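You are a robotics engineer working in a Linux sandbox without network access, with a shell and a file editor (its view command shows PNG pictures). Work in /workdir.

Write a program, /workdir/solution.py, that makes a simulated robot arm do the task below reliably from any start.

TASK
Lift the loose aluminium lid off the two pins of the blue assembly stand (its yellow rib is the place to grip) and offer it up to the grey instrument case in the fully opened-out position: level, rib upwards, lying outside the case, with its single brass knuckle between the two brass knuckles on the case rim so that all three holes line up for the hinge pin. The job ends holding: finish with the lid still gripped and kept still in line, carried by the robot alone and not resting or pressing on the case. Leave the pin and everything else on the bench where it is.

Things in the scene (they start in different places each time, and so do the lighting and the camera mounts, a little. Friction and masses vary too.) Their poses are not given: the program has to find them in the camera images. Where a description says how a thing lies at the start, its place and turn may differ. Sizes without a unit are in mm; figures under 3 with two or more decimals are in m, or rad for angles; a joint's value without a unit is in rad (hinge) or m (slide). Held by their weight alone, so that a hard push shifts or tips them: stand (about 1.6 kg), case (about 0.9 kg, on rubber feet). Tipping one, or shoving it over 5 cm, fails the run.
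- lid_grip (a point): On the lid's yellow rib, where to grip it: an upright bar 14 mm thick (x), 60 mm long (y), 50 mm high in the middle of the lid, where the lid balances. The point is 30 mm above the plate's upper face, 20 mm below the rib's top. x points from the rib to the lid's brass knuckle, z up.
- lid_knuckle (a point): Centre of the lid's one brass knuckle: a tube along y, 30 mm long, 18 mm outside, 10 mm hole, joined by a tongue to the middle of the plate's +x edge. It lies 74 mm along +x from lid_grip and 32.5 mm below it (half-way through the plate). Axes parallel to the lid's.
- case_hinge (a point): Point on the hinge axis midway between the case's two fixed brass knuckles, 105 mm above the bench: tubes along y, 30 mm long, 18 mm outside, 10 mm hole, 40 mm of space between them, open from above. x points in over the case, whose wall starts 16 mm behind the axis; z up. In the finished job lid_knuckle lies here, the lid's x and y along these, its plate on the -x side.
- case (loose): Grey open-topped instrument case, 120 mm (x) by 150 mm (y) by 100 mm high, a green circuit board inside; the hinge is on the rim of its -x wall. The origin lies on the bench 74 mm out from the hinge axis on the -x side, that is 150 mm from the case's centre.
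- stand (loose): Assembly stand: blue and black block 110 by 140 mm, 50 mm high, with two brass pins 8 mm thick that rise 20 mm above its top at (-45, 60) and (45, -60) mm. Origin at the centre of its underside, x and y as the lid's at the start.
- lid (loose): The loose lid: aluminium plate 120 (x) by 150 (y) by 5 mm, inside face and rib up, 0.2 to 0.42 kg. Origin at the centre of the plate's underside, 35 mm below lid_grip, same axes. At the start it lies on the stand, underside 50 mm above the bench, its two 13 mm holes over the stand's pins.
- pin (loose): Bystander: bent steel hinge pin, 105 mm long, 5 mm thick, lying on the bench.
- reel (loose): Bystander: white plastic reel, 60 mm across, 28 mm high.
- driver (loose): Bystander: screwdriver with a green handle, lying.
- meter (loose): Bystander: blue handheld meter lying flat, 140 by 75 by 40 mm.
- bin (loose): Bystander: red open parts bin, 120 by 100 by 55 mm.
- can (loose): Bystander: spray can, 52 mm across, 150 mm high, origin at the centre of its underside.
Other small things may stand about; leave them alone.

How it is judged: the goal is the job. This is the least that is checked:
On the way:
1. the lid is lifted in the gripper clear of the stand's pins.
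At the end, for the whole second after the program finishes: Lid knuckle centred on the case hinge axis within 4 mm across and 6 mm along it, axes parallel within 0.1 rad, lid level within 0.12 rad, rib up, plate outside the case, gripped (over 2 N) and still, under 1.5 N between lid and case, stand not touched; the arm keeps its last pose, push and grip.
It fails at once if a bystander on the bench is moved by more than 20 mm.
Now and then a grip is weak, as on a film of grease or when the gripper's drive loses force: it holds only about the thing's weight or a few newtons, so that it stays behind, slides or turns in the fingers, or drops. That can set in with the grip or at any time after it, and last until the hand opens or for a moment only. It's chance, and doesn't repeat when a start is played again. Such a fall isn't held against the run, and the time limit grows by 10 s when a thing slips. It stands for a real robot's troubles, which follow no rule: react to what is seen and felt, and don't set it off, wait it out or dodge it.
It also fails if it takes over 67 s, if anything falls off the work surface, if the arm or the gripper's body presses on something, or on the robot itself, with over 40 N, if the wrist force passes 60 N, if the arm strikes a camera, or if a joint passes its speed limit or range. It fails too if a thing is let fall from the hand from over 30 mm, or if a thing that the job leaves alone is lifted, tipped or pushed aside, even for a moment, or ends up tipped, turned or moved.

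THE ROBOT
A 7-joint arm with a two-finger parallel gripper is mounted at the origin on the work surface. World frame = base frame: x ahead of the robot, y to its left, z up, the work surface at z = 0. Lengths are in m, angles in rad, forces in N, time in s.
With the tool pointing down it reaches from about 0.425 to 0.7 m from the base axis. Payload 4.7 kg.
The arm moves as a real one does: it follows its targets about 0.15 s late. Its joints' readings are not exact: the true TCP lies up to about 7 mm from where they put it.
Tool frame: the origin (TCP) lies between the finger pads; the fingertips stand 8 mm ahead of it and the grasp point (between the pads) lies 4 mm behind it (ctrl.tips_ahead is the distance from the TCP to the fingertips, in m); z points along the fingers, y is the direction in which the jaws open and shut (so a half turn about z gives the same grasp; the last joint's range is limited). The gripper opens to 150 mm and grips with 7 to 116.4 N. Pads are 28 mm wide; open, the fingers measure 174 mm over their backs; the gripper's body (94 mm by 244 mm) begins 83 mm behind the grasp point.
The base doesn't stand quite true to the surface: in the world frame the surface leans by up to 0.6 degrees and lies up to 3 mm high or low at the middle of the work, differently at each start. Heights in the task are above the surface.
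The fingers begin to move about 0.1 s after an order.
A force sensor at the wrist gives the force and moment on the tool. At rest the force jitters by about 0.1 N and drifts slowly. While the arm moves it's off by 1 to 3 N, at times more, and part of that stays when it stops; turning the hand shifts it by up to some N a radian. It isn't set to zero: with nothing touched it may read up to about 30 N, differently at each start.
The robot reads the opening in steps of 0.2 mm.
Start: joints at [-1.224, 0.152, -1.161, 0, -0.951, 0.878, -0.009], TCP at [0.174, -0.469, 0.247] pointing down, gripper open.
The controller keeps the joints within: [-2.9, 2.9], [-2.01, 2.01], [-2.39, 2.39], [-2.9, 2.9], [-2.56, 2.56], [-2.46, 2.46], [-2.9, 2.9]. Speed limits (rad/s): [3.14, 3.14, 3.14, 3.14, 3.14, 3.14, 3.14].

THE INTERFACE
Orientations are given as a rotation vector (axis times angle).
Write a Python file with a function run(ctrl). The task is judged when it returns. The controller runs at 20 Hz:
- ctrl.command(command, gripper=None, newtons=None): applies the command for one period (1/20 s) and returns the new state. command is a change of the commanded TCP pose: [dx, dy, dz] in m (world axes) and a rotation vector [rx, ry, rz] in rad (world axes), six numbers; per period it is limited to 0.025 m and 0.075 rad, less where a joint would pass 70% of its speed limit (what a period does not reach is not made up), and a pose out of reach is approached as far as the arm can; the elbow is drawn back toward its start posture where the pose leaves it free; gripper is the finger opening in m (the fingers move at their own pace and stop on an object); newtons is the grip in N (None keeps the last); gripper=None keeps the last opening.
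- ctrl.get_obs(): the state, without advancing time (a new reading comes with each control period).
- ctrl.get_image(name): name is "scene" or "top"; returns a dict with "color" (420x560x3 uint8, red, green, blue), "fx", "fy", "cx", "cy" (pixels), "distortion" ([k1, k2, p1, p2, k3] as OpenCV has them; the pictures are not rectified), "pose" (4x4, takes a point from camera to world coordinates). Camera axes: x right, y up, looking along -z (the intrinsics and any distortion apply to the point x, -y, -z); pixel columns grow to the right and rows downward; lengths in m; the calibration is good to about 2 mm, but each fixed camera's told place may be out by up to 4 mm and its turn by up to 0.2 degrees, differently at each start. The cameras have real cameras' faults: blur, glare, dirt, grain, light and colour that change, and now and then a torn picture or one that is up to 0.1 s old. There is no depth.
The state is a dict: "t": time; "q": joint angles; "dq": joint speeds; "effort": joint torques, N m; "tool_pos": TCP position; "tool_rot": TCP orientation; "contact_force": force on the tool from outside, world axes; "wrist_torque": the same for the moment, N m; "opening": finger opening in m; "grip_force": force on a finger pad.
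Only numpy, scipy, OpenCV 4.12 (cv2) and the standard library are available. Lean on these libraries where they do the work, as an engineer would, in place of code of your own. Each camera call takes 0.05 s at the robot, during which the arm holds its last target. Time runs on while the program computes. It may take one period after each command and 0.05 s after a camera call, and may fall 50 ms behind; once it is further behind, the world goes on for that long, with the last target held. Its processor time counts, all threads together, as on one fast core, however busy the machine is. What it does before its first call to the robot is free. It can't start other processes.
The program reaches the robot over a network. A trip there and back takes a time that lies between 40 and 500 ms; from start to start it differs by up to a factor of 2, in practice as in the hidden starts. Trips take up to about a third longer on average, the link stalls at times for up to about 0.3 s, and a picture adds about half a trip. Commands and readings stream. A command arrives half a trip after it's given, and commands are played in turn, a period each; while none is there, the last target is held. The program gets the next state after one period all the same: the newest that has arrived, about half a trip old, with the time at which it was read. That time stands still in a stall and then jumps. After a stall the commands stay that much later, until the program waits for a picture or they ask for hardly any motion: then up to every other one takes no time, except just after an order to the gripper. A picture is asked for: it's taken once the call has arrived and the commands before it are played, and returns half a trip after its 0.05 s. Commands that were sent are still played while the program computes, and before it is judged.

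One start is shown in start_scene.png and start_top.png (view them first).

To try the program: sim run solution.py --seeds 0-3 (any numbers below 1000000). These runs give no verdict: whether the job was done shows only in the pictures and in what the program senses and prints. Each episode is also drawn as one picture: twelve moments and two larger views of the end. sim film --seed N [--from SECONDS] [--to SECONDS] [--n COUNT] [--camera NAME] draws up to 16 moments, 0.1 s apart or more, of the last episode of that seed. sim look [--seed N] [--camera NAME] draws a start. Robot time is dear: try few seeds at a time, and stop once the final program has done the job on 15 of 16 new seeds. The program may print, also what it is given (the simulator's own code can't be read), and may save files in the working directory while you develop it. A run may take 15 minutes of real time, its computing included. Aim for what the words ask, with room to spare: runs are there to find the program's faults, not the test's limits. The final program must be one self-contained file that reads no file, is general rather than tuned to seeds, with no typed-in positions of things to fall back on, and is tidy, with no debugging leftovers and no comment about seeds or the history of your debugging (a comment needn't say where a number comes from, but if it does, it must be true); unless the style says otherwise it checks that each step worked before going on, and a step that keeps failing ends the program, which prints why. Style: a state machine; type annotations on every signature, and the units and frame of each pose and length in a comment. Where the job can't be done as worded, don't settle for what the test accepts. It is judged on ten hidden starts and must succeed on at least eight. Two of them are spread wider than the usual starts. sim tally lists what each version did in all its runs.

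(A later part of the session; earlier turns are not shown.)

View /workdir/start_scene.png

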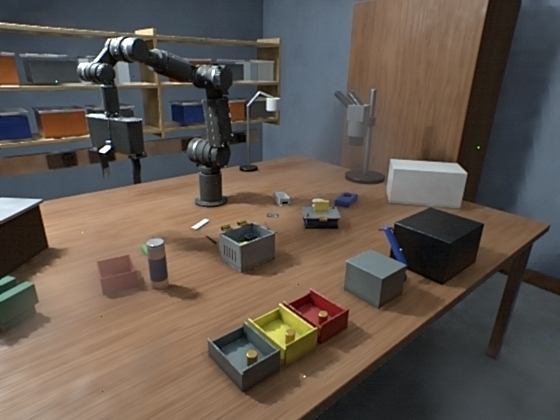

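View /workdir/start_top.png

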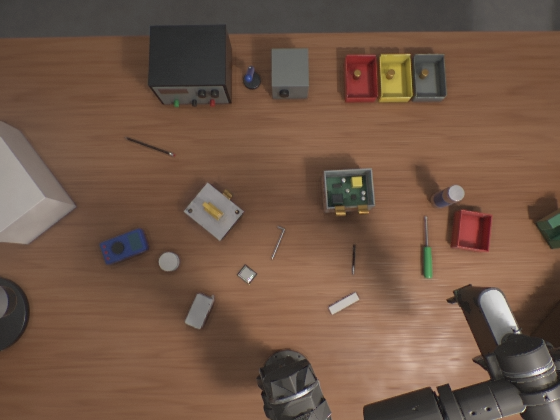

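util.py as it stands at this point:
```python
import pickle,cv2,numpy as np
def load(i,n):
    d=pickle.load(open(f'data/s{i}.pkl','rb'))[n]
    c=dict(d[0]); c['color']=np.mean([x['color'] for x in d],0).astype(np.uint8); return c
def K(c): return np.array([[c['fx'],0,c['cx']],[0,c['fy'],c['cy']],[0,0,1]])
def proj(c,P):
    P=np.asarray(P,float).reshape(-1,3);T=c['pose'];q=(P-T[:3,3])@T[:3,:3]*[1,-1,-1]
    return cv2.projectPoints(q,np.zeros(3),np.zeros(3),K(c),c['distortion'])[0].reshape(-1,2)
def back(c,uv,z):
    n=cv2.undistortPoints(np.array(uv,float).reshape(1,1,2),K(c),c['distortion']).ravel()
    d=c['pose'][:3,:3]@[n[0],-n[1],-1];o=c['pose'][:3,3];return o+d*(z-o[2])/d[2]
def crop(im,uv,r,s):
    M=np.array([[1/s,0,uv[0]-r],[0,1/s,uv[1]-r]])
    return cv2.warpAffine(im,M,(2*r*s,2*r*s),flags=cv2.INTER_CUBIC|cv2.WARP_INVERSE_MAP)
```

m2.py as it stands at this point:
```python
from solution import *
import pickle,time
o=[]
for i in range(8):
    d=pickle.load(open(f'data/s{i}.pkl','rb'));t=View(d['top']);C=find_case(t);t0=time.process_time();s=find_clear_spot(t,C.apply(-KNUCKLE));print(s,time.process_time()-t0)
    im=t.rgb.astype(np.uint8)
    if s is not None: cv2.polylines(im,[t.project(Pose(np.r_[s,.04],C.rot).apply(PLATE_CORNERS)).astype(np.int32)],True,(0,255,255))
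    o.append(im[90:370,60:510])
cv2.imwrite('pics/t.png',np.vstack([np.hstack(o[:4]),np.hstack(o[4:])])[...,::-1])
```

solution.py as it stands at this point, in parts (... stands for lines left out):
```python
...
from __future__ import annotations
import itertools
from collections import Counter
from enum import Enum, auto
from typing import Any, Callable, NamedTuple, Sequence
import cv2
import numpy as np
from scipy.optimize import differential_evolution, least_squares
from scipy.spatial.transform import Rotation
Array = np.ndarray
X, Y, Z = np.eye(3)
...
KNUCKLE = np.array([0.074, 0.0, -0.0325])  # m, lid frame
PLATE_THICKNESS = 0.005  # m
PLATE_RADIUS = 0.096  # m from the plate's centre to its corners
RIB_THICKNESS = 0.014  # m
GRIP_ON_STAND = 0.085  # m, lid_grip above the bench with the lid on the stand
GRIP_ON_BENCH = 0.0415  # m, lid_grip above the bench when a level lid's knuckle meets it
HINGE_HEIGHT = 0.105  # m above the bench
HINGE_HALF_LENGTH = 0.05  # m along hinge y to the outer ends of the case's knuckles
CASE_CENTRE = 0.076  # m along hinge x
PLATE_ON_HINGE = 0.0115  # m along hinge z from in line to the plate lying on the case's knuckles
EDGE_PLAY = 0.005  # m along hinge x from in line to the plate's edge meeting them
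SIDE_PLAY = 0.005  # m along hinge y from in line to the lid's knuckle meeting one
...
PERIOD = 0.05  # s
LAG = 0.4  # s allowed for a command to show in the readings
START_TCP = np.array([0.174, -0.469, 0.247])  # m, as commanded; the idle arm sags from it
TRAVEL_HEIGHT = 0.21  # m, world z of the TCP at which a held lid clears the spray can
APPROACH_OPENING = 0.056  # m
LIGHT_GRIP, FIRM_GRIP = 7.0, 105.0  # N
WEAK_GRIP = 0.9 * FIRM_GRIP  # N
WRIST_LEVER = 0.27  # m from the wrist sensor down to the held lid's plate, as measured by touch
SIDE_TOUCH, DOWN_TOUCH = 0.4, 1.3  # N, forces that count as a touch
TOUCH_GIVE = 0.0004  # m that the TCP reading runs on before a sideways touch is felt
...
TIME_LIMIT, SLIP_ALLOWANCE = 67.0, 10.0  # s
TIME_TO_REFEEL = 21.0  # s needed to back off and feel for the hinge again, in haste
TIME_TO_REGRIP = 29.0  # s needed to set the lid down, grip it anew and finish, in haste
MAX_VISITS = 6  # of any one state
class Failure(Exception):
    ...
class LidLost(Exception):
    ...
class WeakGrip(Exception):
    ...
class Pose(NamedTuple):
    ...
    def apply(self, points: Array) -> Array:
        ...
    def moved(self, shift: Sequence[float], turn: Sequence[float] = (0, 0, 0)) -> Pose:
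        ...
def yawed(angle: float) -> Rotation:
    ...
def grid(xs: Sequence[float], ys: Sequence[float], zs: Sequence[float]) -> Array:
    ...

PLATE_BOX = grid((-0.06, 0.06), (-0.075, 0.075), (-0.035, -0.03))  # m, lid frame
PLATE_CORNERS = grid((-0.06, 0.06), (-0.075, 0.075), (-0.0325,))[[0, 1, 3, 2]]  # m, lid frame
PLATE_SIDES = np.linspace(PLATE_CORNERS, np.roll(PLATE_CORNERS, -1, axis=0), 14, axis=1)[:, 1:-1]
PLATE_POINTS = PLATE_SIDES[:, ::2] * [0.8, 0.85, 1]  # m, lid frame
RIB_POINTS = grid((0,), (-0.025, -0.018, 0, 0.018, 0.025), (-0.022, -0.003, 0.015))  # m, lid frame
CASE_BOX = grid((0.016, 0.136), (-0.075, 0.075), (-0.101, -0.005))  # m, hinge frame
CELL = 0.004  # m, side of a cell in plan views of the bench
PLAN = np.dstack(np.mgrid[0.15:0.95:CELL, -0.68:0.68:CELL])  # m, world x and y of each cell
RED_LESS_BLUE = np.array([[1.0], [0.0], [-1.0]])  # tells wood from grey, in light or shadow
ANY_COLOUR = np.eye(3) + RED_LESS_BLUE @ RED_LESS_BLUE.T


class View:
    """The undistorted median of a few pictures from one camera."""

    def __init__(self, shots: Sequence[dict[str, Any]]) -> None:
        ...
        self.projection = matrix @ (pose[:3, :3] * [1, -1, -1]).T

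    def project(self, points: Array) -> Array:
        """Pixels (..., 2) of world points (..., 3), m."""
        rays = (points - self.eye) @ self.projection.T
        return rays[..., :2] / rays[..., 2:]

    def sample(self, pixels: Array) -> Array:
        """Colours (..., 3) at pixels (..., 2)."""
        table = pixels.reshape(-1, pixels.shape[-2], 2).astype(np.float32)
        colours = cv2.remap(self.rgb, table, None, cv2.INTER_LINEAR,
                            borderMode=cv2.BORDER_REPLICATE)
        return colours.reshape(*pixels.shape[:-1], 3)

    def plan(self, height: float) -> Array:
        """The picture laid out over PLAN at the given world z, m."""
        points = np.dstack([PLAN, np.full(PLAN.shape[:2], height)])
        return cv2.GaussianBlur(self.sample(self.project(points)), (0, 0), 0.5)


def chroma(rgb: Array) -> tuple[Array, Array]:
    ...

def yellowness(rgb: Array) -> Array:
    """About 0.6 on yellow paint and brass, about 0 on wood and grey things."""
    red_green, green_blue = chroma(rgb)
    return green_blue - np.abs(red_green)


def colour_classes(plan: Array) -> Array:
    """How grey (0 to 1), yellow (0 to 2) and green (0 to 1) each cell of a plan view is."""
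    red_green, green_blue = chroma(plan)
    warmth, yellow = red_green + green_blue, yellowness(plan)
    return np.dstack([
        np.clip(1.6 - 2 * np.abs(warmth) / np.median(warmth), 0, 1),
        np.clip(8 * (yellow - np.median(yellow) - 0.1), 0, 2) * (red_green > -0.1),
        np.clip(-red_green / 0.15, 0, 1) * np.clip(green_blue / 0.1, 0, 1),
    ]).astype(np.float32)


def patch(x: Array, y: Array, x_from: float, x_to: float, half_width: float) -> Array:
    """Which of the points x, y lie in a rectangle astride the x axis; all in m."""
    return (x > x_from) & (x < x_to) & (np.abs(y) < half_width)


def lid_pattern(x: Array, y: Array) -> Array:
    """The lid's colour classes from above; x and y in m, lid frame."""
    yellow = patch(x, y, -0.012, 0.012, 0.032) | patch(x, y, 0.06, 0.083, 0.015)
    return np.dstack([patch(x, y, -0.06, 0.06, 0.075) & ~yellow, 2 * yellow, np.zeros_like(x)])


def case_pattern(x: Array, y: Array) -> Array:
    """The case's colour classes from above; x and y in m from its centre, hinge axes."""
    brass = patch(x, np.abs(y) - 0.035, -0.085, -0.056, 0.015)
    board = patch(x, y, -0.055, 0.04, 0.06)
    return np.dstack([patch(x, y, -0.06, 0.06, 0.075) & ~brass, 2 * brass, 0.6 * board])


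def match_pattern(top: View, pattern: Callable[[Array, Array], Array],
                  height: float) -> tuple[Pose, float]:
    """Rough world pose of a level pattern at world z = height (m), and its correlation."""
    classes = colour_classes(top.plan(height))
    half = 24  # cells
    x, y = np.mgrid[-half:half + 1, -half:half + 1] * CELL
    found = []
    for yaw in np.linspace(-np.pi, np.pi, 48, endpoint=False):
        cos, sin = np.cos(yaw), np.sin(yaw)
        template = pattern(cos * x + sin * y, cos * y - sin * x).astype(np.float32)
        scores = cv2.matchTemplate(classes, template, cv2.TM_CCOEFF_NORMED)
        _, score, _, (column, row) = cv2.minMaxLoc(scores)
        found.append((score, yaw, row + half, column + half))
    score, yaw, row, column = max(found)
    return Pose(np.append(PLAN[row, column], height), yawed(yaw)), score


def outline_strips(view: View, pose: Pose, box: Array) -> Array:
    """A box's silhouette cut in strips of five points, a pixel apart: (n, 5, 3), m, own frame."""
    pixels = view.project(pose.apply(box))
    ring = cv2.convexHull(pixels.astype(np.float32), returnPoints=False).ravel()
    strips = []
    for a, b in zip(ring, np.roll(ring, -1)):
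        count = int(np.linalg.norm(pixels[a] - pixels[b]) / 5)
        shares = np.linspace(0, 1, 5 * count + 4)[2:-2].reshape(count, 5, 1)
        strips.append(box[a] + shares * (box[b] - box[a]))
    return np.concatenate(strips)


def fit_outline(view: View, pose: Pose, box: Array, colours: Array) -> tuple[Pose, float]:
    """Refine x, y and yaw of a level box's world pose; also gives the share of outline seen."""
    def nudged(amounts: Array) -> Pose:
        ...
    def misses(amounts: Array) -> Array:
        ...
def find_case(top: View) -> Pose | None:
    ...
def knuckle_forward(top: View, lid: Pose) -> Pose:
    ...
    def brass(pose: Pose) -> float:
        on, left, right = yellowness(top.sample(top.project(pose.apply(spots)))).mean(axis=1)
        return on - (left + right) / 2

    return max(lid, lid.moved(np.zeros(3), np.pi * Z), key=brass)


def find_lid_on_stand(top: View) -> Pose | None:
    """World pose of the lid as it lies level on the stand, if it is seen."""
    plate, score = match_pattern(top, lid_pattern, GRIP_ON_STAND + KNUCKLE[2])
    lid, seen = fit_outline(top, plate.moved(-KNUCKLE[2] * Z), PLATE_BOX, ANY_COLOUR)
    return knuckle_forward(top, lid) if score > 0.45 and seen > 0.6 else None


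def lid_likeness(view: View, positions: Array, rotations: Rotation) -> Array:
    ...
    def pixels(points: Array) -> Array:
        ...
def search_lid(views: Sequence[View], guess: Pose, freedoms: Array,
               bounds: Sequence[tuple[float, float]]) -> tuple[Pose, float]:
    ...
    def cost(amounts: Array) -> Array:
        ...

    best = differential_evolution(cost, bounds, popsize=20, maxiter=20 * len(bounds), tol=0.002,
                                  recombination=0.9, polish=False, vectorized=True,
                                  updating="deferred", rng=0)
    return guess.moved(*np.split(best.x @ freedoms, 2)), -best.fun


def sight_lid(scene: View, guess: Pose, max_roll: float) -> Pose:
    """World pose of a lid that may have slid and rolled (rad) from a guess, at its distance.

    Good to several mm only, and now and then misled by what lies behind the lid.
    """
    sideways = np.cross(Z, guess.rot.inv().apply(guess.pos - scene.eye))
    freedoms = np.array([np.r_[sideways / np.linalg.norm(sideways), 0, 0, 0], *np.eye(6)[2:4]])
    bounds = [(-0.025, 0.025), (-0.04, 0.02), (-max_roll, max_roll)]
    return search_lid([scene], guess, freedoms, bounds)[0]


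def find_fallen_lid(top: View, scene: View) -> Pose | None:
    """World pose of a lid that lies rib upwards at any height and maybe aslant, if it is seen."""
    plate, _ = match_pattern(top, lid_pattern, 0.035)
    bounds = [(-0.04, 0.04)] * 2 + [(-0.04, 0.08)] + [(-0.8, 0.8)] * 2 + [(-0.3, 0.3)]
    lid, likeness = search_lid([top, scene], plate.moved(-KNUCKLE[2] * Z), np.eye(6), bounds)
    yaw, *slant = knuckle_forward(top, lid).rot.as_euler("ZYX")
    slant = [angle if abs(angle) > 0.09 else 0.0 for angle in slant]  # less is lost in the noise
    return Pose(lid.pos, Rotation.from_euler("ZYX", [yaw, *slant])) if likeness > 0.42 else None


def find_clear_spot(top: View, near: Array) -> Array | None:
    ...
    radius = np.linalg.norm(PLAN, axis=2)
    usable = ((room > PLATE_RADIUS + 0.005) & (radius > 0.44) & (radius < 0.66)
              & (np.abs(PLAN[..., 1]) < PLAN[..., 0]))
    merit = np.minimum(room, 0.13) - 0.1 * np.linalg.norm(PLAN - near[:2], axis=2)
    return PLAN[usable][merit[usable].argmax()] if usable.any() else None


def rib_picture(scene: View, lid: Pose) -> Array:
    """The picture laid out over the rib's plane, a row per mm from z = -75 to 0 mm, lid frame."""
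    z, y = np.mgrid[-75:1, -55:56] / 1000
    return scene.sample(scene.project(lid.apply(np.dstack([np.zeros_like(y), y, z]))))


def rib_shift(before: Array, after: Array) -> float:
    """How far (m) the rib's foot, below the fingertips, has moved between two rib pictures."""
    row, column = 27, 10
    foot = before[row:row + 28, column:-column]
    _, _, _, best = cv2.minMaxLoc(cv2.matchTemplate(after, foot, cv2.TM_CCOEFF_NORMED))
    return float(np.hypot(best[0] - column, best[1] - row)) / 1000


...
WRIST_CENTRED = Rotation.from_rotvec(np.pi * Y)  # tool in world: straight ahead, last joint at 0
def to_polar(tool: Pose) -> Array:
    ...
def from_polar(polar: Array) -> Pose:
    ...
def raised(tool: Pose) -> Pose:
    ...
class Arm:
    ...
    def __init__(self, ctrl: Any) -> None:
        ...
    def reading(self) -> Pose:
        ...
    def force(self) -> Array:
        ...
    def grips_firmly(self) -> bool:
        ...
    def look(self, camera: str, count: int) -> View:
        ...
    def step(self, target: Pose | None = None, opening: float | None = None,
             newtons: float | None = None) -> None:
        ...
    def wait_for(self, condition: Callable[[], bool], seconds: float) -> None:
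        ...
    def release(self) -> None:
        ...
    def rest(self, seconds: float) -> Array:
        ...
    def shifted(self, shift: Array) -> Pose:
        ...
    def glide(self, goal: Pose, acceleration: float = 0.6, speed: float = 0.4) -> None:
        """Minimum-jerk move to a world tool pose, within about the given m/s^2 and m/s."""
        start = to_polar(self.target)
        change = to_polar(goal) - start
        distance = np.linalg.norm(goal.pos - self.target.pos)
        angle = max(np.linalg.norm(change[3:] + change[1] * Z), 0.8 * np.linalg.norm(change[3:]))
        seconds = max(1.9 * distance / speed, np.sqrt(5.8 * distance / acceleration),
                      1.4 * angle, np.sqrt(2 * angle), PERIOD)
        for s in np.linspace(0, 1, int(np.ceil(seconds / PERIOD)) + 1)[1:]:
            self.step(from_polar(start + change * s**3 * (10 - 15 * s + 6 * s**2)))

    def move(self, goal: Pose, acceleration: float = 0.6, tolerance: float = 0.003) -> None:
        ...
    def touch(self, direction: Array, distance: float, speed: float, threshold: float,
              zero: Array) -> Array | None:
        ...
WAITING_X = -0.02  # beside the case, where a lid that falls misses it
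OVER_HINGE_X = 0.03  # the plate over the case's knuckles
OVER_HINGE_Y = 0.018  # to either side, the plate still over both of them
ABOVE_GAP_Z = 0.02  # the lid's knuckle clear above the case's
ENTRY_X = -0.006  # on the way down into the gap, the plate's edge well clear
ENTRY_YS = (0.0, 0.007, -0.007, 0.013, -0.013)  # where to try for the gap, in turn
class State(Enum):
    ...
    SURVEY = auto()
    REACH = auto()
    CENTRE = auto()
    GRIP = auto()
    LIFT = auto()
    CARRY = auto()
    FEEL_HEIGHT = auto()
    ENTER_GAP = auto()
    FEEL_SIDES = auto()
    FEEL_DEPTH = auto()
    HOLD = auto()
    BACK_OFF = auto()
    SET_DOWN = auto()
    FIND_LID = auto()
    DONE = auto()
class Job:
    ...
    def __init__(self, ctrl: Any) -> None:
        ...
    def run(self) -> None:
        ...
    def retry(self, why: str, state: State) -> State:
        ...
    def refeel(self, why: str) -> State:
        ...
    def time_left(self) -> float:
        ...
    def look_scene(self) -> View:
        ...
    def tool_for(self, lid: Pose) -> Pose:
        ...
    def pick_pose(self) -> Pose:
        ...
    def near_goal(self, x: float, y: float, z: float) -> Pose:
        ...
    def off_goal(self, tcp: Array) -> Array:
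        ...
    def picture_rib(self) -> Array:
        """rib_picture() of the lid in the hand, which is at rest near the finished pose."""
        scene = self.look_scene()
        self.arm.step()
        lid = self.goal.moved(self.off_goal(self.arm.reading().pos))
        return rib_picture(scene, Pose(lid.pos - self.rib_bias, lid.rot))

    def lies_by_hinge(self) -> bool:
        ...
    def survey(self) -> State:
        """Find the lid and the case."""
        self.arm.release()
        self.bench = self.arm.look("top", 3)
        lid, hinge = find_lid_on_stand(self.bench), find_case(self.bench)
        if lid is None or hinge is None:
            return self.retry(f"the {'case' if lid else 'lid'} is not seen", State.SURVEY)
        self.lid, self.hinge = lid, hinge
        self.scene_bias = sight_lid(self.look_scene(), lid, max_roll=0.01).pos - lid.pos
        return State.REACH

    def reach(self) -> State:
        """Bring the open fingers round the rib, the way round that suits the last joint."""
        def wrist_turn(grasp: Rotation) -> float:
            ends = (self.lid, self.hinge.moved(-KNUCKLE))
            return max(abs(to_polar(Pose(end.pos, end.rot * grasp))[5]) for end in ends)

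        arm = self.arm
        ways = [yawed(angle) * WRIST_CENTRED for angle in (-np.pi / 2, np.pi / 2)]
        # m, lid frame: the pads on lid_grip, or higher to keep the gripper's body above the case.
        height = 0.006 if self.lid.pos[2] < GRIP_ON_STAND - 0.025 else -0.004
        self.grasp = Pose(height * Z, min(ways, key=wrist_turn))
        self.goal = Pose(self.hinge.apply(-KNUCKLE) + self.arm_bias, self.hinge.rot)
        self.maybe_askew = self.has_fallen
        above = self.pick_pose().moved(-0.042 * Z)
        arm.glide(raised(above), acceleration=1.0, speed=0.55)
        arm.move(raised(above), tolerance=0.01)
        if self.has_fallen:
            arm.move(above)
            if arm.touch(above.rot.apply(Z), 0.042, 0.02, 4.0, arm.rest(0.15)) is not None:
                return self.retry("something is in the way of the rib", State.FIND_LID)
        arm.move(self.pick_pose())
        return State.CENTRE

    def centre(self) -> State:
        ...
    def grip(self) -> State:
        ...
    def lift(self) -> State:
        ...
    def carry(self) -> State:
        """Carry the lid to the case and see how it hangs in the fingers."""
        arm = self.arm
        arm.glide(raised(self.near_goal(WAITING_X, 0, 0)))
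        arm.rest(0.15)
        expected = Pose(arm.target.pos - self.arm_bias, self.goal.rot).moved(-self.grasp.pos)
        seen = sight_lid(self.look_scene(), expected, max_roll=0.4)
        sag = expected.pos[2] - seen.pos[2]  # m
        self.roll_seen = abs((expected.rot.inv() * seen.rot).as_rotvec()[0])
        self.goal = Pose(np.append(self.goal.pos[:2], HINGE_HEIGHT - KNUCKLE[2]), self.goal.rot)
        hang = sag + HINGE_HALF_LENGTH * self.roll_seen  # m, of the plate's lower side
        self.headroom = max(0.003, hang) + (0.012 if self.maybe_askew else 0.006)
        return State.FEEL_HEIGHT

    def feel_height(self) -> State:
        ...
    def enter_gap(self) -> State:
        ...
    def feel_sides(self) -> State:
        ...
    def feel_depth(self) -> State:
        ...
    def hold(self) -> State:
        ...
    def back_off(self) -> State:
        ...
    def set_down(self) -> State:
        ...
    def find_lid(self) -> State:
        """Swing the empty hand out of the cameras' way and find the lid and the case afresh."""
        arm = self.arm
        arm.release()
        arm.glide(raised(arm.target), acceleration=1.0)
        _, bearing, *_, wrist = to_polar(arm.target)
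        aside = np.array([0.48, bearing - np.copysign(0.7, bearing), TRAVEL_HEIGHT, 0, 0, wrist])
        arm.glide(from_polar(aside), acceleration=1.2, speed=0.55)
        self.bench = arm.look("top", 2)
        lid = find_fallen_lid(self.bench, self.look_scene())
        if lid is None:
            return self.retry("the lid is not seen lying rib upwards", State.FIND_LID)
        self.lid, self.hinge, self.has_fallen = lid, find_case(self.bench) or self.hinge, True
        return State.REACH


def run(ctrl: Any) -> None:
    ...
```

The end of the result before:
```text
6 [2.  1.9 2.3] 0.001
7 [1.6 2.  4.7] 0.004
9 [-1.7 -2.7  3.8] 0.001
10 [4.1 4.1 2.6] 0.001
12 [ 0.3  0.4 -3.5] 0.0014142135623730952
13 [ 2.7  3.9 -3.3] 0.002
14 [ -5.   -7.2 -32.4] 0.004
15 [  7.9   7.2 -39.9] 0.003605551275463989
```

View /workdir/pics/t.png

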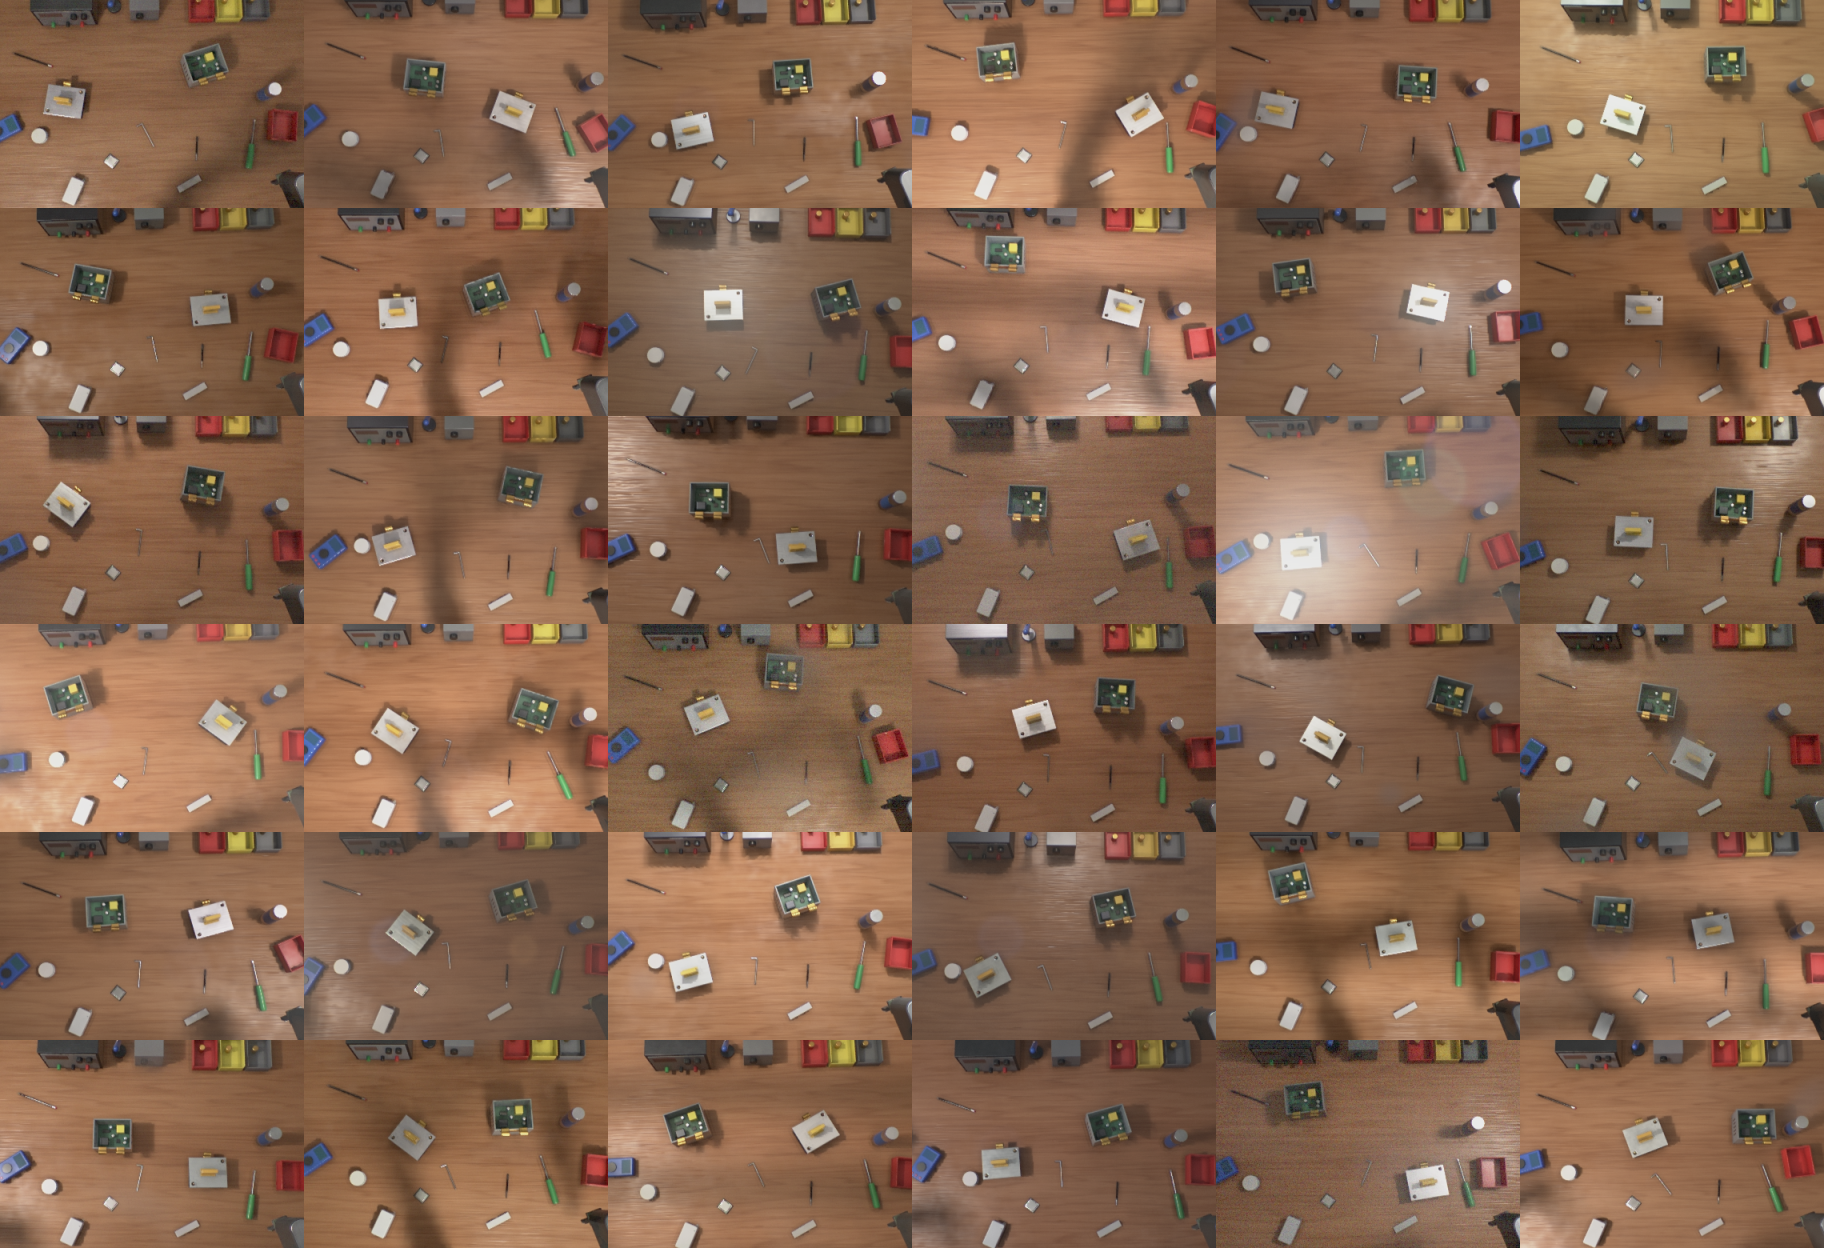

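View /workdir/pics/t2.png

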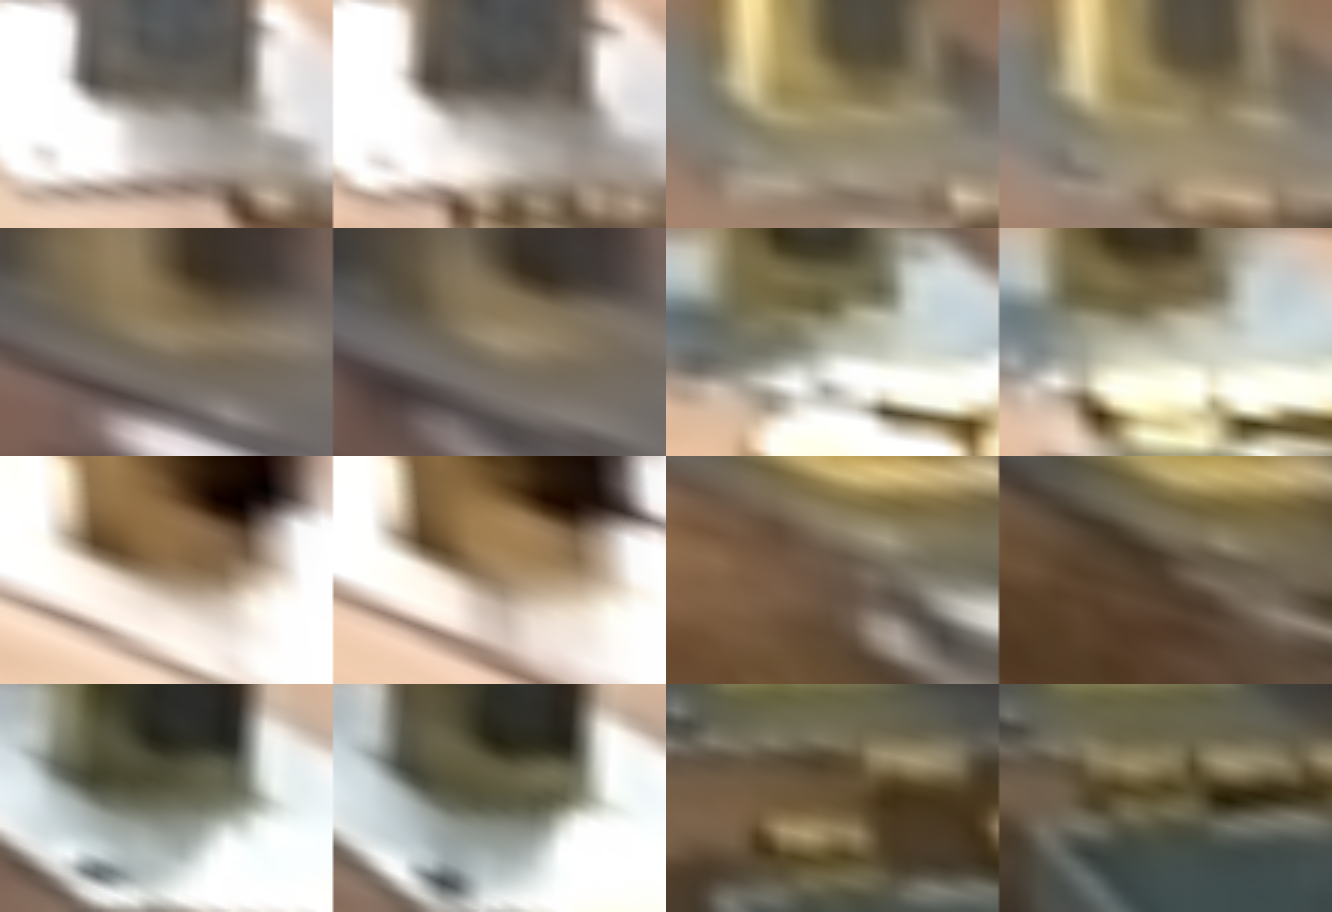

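```bash
cd /workdir; cat > ed.py <<'E'
s=open('solution.py').read()
def R(a,b):
    global s
    assert s.count(a)==1,(s.count(a),a); s=s.replace(a,b)
def S(a,b,new):
    global s
    i=s.index(a);j=s.index(b,i);s=s[:i]+new+s[j:]
def W(): open('solution.py','w').write(s)
E
python3 - <<'E'
from ed import *
S('def colour_classes','def patch','''def local_hue(plan: Array) -> Array:
    """Two colour differences of a plan view, less their surroundings: glare and tint drop out."""
    hue = (plan @ [[1.5, 0], [-1.5, 1], [0, -1]]).astype(np.float32)
    return cv2.GaussianBlur(hue, (0, 0), 0.8) - cv2.GaussianBlur(hue, (0, 0), 4)


''')
S('def lid_pattern','def outline_strips','''def lid_pattern(x: Array, y: Array) -> Array:
    """A sketch of the lid from above; x and y in m, lid frame."""
    sketch = np.full((*x.shape, 3), WOOD)
    sketch[patch(x, y, -0.06, 0.06, 0.075)] = GREY
    sketch[patch(x, y, -0.012, 0.012, 0.032) | patch(x, y, 0.06, 0.083, 0.015)] = YELLOW
    return sketch


def case_pattern(x: Array, y: Array) -> Array:
    """A sketch of the case from above; x and y in m from its centre, hinge axes."""
    sketch = np.full((*x.shape, 3), WOOD)
    sketch[patch(x, y, -0.06, 0.06, 0.075)] = GREY
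    sketch[patch(x, y, -0.055, 0.04, 0.06)] = GREEN
    sketch[patch(x, np.abs(y) - 0.035, -0.085, -0.056, 0.015)] = YELLOW
    return sketch


def match_pattern(top: View, pattern: Callable[[Array, Array], Array], height: float,
                  taken: Array | None = None) -> tuple[Pose, float]:
    """Rough world pose of a level pattern at world z = height (m), and its correlation.

    taken is the world position (m) of something else, which must not be mistaken for it.
    """
    hue = local_hue(top.plan(height))
    half = 25  # cells
    x, y = np.mgrid[-half:half + 1, -half:half + 1] * CELL
    places = PLAN[half:-half, half:-half]
    allowed = None if taken is None else np.uint8(np.linalg.norm(places - taken[:2], axis=2) > 0.07)
    found = []
    for yaw in np.linspace(-np.pi, np.pi, 48, endpoint=False):
        cos, sin = np.cos(yaw), np.sin(yaw)
        template = local_hue(pattern(cos * x + sin * y, cos * y - sin * x))
        scores = cv2.matchTemplate(hue, template, cv2.TM_CCOEFF_NORMED)
        _, score, _, (column, row) = cv2.minMaxLoc(scores, allowed)
        found.append((score, yaw, row, column))
    score, yaw, row, column = max(found)
    return Pose(np.append(places[row, column], height), yawed(yaw)), score


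''')
R('''RED_LESS_BLUE = ''','''WOOD, GREY, YELLOW, GREEN = (150, 105, 80), (150, 150, 150), (200, 165, 75), (50, 75, 55)
RED_LESS_BLUE = ''')
R("return cv2.GaussianBlur(self.sample(self.project(points)), (0, 0), 0.5)","return cv2.GaussianBlur(self.sample(self.project(points)), (0, 0), 0.5)")
R('''def find_lid_on_stand(top: View) -> Pose | None:
    """World pose of the lid as it lies level on the stand, if it is seen."""
    plate, score = match_pattern(top, lid_pattern, GRIP_ON_STAND + KNUCKLE[2])''','''def find_lid_on_stand(top: View, hinge: Pose) -> Pose | None:
    """World pose of the lid lying level on the stand, if it is seen; hinge is a world pose."""
    plate, score = match_pattern(top, lid_pattern, GRIP_ON_STAND + KNUCKLE[2],
                                 taken=hinge.apply(CASE_CENTRE * X))''')
R("def find_fallen_lid(top: View, scene: View)","def find_fallen_lid(top: View, scene: View, hinge: Pose)")
R('"""World pose of a lid that lies rib upwards at any height and maybe aslant, if it is seen."""','"""As find_lid_on_stand, for a lid that lies rib upwards at any height, maybe aslant."""')
R("lid_pattern, 0.035)","lid_pattern, 0.035, taken=hinge.apply(CASE_CENTRE * X))")
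R("find_fallen_lid(self.bench, self.look_scene())","find_fallen_lid(self.bench, self.look_scene(), self.hinge)")
R('''        lid, hinge = find_lid_on_stand(self.bench), find_case(self.bench)
        if lid is None or hinge is None:
            return self.retry(f"the {'case' if lid else 'lid'} is not seen", State.SURVEY)
''','''        hinge = find_case(self.bench)
        if hinge is None:
            return self.retry("the case is not seen", State.SURVEY)
        lid = find_lid_on_stand(self.bench, hinge)
        if lid is None:
            return self.retry("the lid is not seen", State.SURVEY)
''')
R('''        self.lid, self.hinge, self.has_fallen = lid, find_case(self.bench) or self.hinge, True
''','''        self.lid, self.has_fallen = lid, True
        hinge = find_case(self.bench)
        if hinge is not None and np.linalg.norm(hinge.pos - self.hinge.pos) < 0.05:
            self.hinge = hinge
''')
S('def sight_lid','def find_fallen','''def sight_lid(scene: View, guess: Pose, max_sag: float, max_roll: float) -> Pose:
    """World pose of a lid that may have sagged (m) and rolled (rad) from a guess, at its distance.

    Good to several mm only, and now and then misled by what lies behind the lid.
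    """
    sideways = guess.rot.inv().apply(scene.sideways(guess.pos))
    freedoms = np.array([np.r_[sideways, 0, 0, 0], *np.eye(6)[2:4]])
    bounds = [(-CAMERA_ERROR, CAMERA_ERROR), (-CAMERA_ERROR - max_sag, CAMERA_ERROR),
              (-max_roll, max_roll)]
    return search_lid([scene], guess, freedoms, bounds)[0]


''')
R("CELL = 0.004","CAMERA_ERROR = 0.013  # m by which the two cameras may disagree\nCELL = 0.004")
R("lid, max_roll=0.01)","lid, max_sag=0, max_roll=0.01)")
R("expected, max_roll=0.4)","expected, max_sag=0.025, max_roll=0.3)")
R('''    def sample(self''','''    def sideways(self, point: Array) -> Array:
        """The level world direction across the line of sight to a world point, m."""
        across = np.cross(Z, point - self.eye)
        return across / np.linalg.norm(across)

    def sample(self''')
S('def rib_picture','def rib_shift','''def rib_picture(scene: View, grip: Array) -> Array:
    """The picture from 75 mm below lid_grip (world, m) up to it, in cells of 1 mm."""
    up, across = np.mgrid[-75:1, -50:51][..., None] / 1000
    return scene.sample(scene.project(grip + up * Z + across * scene.sideways(grip)))


''')
R('''        lid = self.goal.moved(self.off_goal(self.arm.reading().pos))
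        return rib_picture(scene, Pose(lid.pos - self.rib_bias, lid.rot))''','''        grip = self.goal.apply(self.off_goal(self.arm.reading().pos))
        return rib_picture(scene, grip - self.rib_bias)''')
R('''        distance = np.linalg.norm(goal.pos - self.target.pos)
''','''        distance = np.linalg.norm(change[:3] * [1, start[0] + change[0] / 2, 1])
''')
import ed; ed.s=ed.s.replace("speed=0.55","speed=0.49")
W()
E
cat > ev.py <<'E'
from solution import *
import solution as So
from util import crop
import pickle,time
np.set_printoptions(suppress=True,precision=3,linewidth=200)
o=[[],[]]
for i in list(range(16))+list(range(100,136)):
    d=pickle.load(open(f'data/s{i}.pkl','rb'));t,s=View(d['top']),View(d['scene'][:2])
    c,sc=match_pattern(t,case_pattern,.105);c=c.moved(-.076*X);C,qc=fit_outline(t,c,CASE_BOX,RED_LESS_BLUE);sc2=match_pattern(t,case_pattern,.105,C.apply(.076*X))[1]
    l,sl=match_pattern(t,lid_pattern,.0525,C.apply(.076*X));l=l.moved(.0325*Z);L,ql=fit_outline(t,l,PLATE_BOX,ANY_COLOUR);L2=knuckle_forward(t,L);sl2=match_pattern(t,lid_pattern,.0525,L.pos)[1]
    b=sight_lid(s,L2,0,.01).pos-L.pos;s.eye=s.eye-b;F=find_fallen_lid(t,s,C)
    print(i,'case %.2f/%.2f q%.2f d%.0f yaw%.2f | lid %.2f/%.2f q%.2f d%.0f yaw%.2f %s'%(sc,sc2,qc,np.linalg.norm(c.pos-C.pos)*1e3,C.rot.as_rotvec()[2],sl,sl2,ql,np.linalg.norm(l.pos-L.pos)*1e3,L2.rot.as_rotvec()[2],'' if L2 is L else 'FLIP'),(b*1e3).round(),F and ((F.pos-L.pos)*1e3).round(),F and (L2.rot.inv()*F.rot).as_rotvec().round(2))
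    for k,(p,M) in enumerate(((L2,PLATE_BOX),(C,CASE_BOX))):
        c=t.project(p.apply(M)).mean(0);im=crop(t.rgb.astype(np.uint8),c,34,3);f=lambda u:np.round((u-c+34)*3).astype(np.int32)
        B=[M[1::2]]+([grid((.065,.083),(-.015,.015),(-.0325,))] if k==0 else [grid((-.009,.009),(.02*s_,.05*s_),(0,)) for s_ in(1,-1)])
        for b_ in B: cv2.polylines(im,[cv2.convexHull(f(t.project(p.apply(b_))))],True,(0,255,255),1)
        cv2.putText(im,str(i),(2,12),0,.45,(255,255,255));o[k].append(im)
for k in (0,1):
    x=o[k]+[o[k][0]*0]*2;cv2.imwrite(f'pics/t{k}.png',np.vstack([np.hstack(x[i*9:i*9+9]) for i in range(6)])[...,::-1])
E
python3 ev.py
```

View /workdir/pics/t1.png

```text
0 case 0.64/0.52 q0.79 d3 yaw0.17 | lid 0.73/0.45 q0.97 d6 yaw-0.60  [ 1.  1. 12.] [ 0. -2.  3.] [0.   0.   0.01]
1 case 0.57/0.53 q0.78 d4 yaw-0.06 | lid 0.84/0.39 q1.00 d1 yaw0.60  [-2. -3. -3.] [-0.  0.  0.] [0. 0. 0.]
2 case 0.57/0.54 q0.80 d1 yaw-0.31 | lid 0.83/0.49 q1.00 d3 yaw-0.44  [-3. -3.  3.] [-0. -1.  0.] [0. 0. 0.]
3 case 0.66/0.47 q0.62 d0 yaw-0.24 | lid 0.82/0.45 q1.00 d3 yaw0.31  [ 1.  1. -1.] [-0.  0. -2.] [ 0.  0. -0.]
4 case 0.66/0.50 q0.82 d2 yaw-0.22 | lid 0.84/0.47 q1.00 d1 yaw-0.69  [-0. -0.  5.] [-0. -0. -0.] [ 0.    0.   -0.01]
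5 case 0.57/0.49 q0.74 d3 yaw-0.33 | lid 0.84/0.41 q1.00 d1 yaw-0.09  [-0. -1. -5.] [-1.  1. -1.] [0. 0. 0.]
6 case 0.67/0.54 q0.76 d3 yaw-0.12 | lid 0.80/0.49 q0.91 d2 yaw-0.01  [1. 1. 3.] [ 1. -1.  1.] [0. 0. 0.]
7 case 0.68/0.48 q0.71 d3 yaw0.23 | lid 0.81/0.45 q1.00 d1 yaw-0.45  [2. 2. 5.] [-0. -0. -1.] [ 0.  0. -0.]
8 case 0.58/0.48 q0.69 d4 yaw-0.09 | lid 0.79/0.46 q1.00 d1 yaw-0.06  [ 5.  4. -8.] [  1.  -7. -18.] [0.24 0.   0.02]
9 case 0.59/0.53 q1.00 d3 yaw0.29 | lid 0.79/0.46 q1.00 d1 yaw0.48  [-2. -2.  4.] [-1.  1. -0.] [0.   0.   0.01]
10 case 0.57/0.50 q0.91 d3 yaw0.24 | lid 0.86/0.44 q1.00 d2 yaw-0.34  [4. 4. 3.] [ 0. -1.  1.] [0. 0. 0.]
11 case 0.63/0.48 q0.71 d1 yaw-0.26 | lid 0.71/0.48 q1.00 d1 yaw-0.55  [ 1.  1. -7.] [  6.   3. -28.] [0.   0.   0.01]
12 case 0.60/0.54 q0.74 d3 yaw-0.27 | lid 0.84/0.42 q1.00 d0 yaw0.09  [ 0.  0. -3.] [-1.  1.  0.] [0.   0.   0.01]
13 case 0.65/0.50 q0.61 d3 yaw-0.35 | lid 0.80/0.43 q1.00 d4 yaw0.18  [ 3.  4. -3.] [-1. -1.  2.] [0.   0.   0.01]
14 case 0.64/0.44 q0.85 d2 yaw0.15 | lid 0.85/0.46 q1.00 d4 yaw0.55  [  1.   2. -13.] [1. 0. 2.] [0. 0. 0.]
15 case 0.68/0.47 q0.53 d2 yaw-0.11 | lid 0.85/0.48 q1.00 d3 yaw-0.40  [ 2.  2. -1.] [  5.  -3. -21.] [0.13 0.16 0.01]
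100 case 0.54/0.45 q0.91 d3 yaw0.29 | lid 0.76/0.42 q0.97 d2 yaw-0.16  [7. 6. 1.] [ 1. -3.  2.] [ 0.  0. -0.]
101 case 0.61/0.42 q0.82 d1 yaw-0.09 | lid 0.80/0.42 q1.00 d0 yaw-0.36  [-0. -0. -3.] [-1.  1. -1.] [ 0.  0. -0.]
102 case 0.62/0.54 q0.66 d4 yaw0.04 | lid 0.82/0.46 q1.00 d1 yaw0.20  [  2.   2. -13.] [  0. -12.   2.] [ 0.31 -0.   -0.01]
103 case 0.59/0.57 q0.63 d3 yaw0.11 | lid 0.82/0.40 q1.00 d2 yaw0.51  [ -5. -11.  -8.] [ 1. -0. -0.] [ 0.    0.   -0.01]
104 case 0.60/0.47 q0.65 d5 yaw-0.06 | lid 0.77/0.46 q1.00 d2 yaw-0.20  [ 5.  5. -5.] [ -5.  -2. -25.] [ 0.25 -0.17 -0.01]
105 case 0.59/0.46 q0.69 d4 yaw0.04 | lid 0.86/0.46 q0.97 d2 yaw-0.29  [-8. -7.  5.] [-2.  1. -1.] [ 0.  0. -0.]
106 case 0.64/0.50 q0.79 d4 yaw-0.21 | lid 0.80/0.41 q1.00 d2 yaw0.07  [ 2.  3. -1.] [ 0.  0. -0.] [ 0.  0. -0.]
107 case 0.64/0.53 q0.82 d3 yaw0.34 | lid 0.85/0.46 q1.00 d1 yaw0.07  [ 5.  5. -5.] [  1.  -5. -18.] [0.21 0.   0.01]
108 case 0.60/0.46 q0.77 d1 yaw0.28 | lid 0.74/0.45 q0.88 d5 yaw0.06  [0. 0. 8.] [  4.  -5. -20.] [0.23 0.   0.02]
109 case 0.48/0.46 q0.80 d5 yaw-0.01 | lid 0.77/0.36 q1.00 d2 yaw-0.24  [ 6. 10.  9.] [-0.  1.  0.] [0. 0. 0.]
110 case 0.62/0.43 q0.83 d2 yaw0.15 | lid 0.69/0.42 q1.00 d3 yaw-0.22  [  5.   8. -10.] [ 0.  0. -0.] [ 0.  0. -0.]
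111 case 0.57/0.51 q0.76 d3 yaw0.33 | lid 0.81/0.45 q0.97 d2 yaw-0.02  [4. 4. 2.] [-0.  0.  0.] [ 0.    0.   -0.01]
112 case 0.64/0.47 q0.71 d1 yaw-0.17 | lid 0.77/0.51 q1.00 d2 yaw-0.61  [ -2.  -2. -12.] [  6.   4. -27.] [ 0.  0. -0.]
113 case 0.65/0.49 q0.70 d3 yaw-0.23 | lid 0.84/0.49 q0.97 d3 yaw0.29  [-2. -2.  2.] [  3.  -3. -20.] [0.21 0.   0.  ]
114 case 0.67/0.49 q0.62 d2 yaw0.02 | lid 0.85/0.46 q1.00 d3 yaw0.10  [ 7. 11.  2.] [-1.  1.  1.] [0.   0.   0.02]
115 case 0.65/0.47 q0.59 d4 yaw-0.05 | lid 0.79/0.45 q1.00 d3 yaw0.29  [-3. -6. -5.] [-1.  0. -0.] [0.   0.   0.01]
116 case 0.48/0.42 q0.83 d3 yaw0.02 | lid 0.69/0.43 q0.97 d3 yaw0.05  [-0. -0. -0.] [ 2. -1.  0.] [0.   0.   0.02]
117 case 0.62/0.44 q0.56 d4 yaw-0.08 | lid 0.81/0.44 q1.00 d4 yaw-0.05  [-3. -3.  6.] [  4.   1. -33.] [ 0.  0. -0.]
118 case 0.63/0.52 q0.69 d4 yaw0.30 | lid 0.75/0.48 q1.00 d2 yaw-0.68  [-3. -5. -6.] [-1.  0. -0.] [0. 0. 0.]
119 case 0.64/0.47 q0.66 d5 yaw-0.34 | lid 0.78/0.49 q1.00 d2 yaw-0.58  [-5. -5. -2.] [-1. -1. -0.] [ 0.  0. -0.]
120 case 0.59/0.48 q0.73 d4 yaw-0.09 | lid 0.79/0.40 q0.97 d1 yaw0.39  [ 2.  1. -4.] [-0.  0.  0.] [0.   0.   0.01]
121 case 0.59/0.55 q0.78 d3 yaw-0.09 | lid 0.80/0.47 q1.00 d5 yaw0.27  [5. 5. 3.] [  4.  -5. -17.] [0.17 0.   0.03]
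122 case 0.59/0.46 q0.74 d2 yaw-0.30 | lid 0.83/0.47 q1.00 d1 yaw-0.53  [ 5.  4. -7.] [-1. -1.  0.] [ 0.  0. -0.]
123 case 0.68/0.49 q0.84 d2 yaw-0.16 | lid 0.77/0.43 q1.00 d1 yaw-0.46  [-1. -2.  4.] [0. 0. 0.] [ 0.    0.   -0.01]
124 case 0.58/0.50 q0.88 d8 yaw0.06 | lid 0.82/0.42 q1.00 d1 yaw0.26  [1. 2. 5.] [-1.  1. -1.] [0. 0. 0.]
125 case 0.52/0.44 q0.85 d2 yaw0.26 | lid 0.75/0.40 q1.00 d2 yaw-0.67  [ 1.  1. -8.] [ 0. -3.  1.] [0.   0.   0.02]
126 case 0.67/0.56 q0.66 d3 yaw0.31 | lid 0.86/0.49 q1.00 d3 yaw0.25  [6. 6. 2.] [-1.  1. -1.] [ 0.  0. -0.]
127 case 0.63/0.47 q0.79 d3 yaw0.22 | lid 0.79/0.44 q1.00 d1 yaw0.50  [-2. -2.  2.] [  4.  -4. -19.] [0.23 0.   0.02]
128 case 0.63/0.61 q0.71 d4 yaw0.24 | lid 0.85/0.44 q1.00 d3 yaw0.17  [ 3.  4. -2.] [ 1.  1. -0.] [ 0.    0.   -0.01]
129 case 0.58/0.51 q0.76 d4 yaw-0.09 | lid 0.85/0.45 q0.97 d1 yaw0.16  [-0. -0. -5.] [-0.  1. -1.] [ 0.    0.   -0.01]
130 case 0.69/0.54 q0.62 d3 yaw0.03 | lid 0.81/0.48 q1.00 d2 yaw0.02  [-2. -3.  4.] [ 0.  0. -1.] [0.   0.   0.01]
131 case 0.60/0.57 q0.65 d4 yaw0.06 | lid 0.88/0.47 q1.00 d2 yaw-0.64  [ 4.  4. -4.] [-1.  0.  0.] [ 0.    0.   -0.01]
132 case 0.68/0.47 q0.56 d4 yaw0.31 | lid 0.78/0.43 q1.00 d0 yaw0.50  [-1. -2.  8.] [-1.  1. -2.] [0.   0.   0.01]
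133 case 0.64/0.51 q0.76 d2 yaw0.26 | lid 0.80/0.44 q1.00 d3 yaw0.08  [ 3.  3. -1.] [ 1. -6. -1.] [0.16 0.   0.03]
134 case 0.60/0.46 q0.79 d4 yaw0.11 | lid 0.81/0.44 q1.00 d2 yaw0.16  [ 2.  5. -2.] [ 0.  2. -1.] [ 0.    0.   -0.01]
135 case 0.57/0.52 q0.48 d2 yaw0.37 | lid 0.43/0.80 q0.88 d2 yaw0.00  [ 3.  6. -5.] [-18.  18.  58.] [0.   0.   0.01]
```

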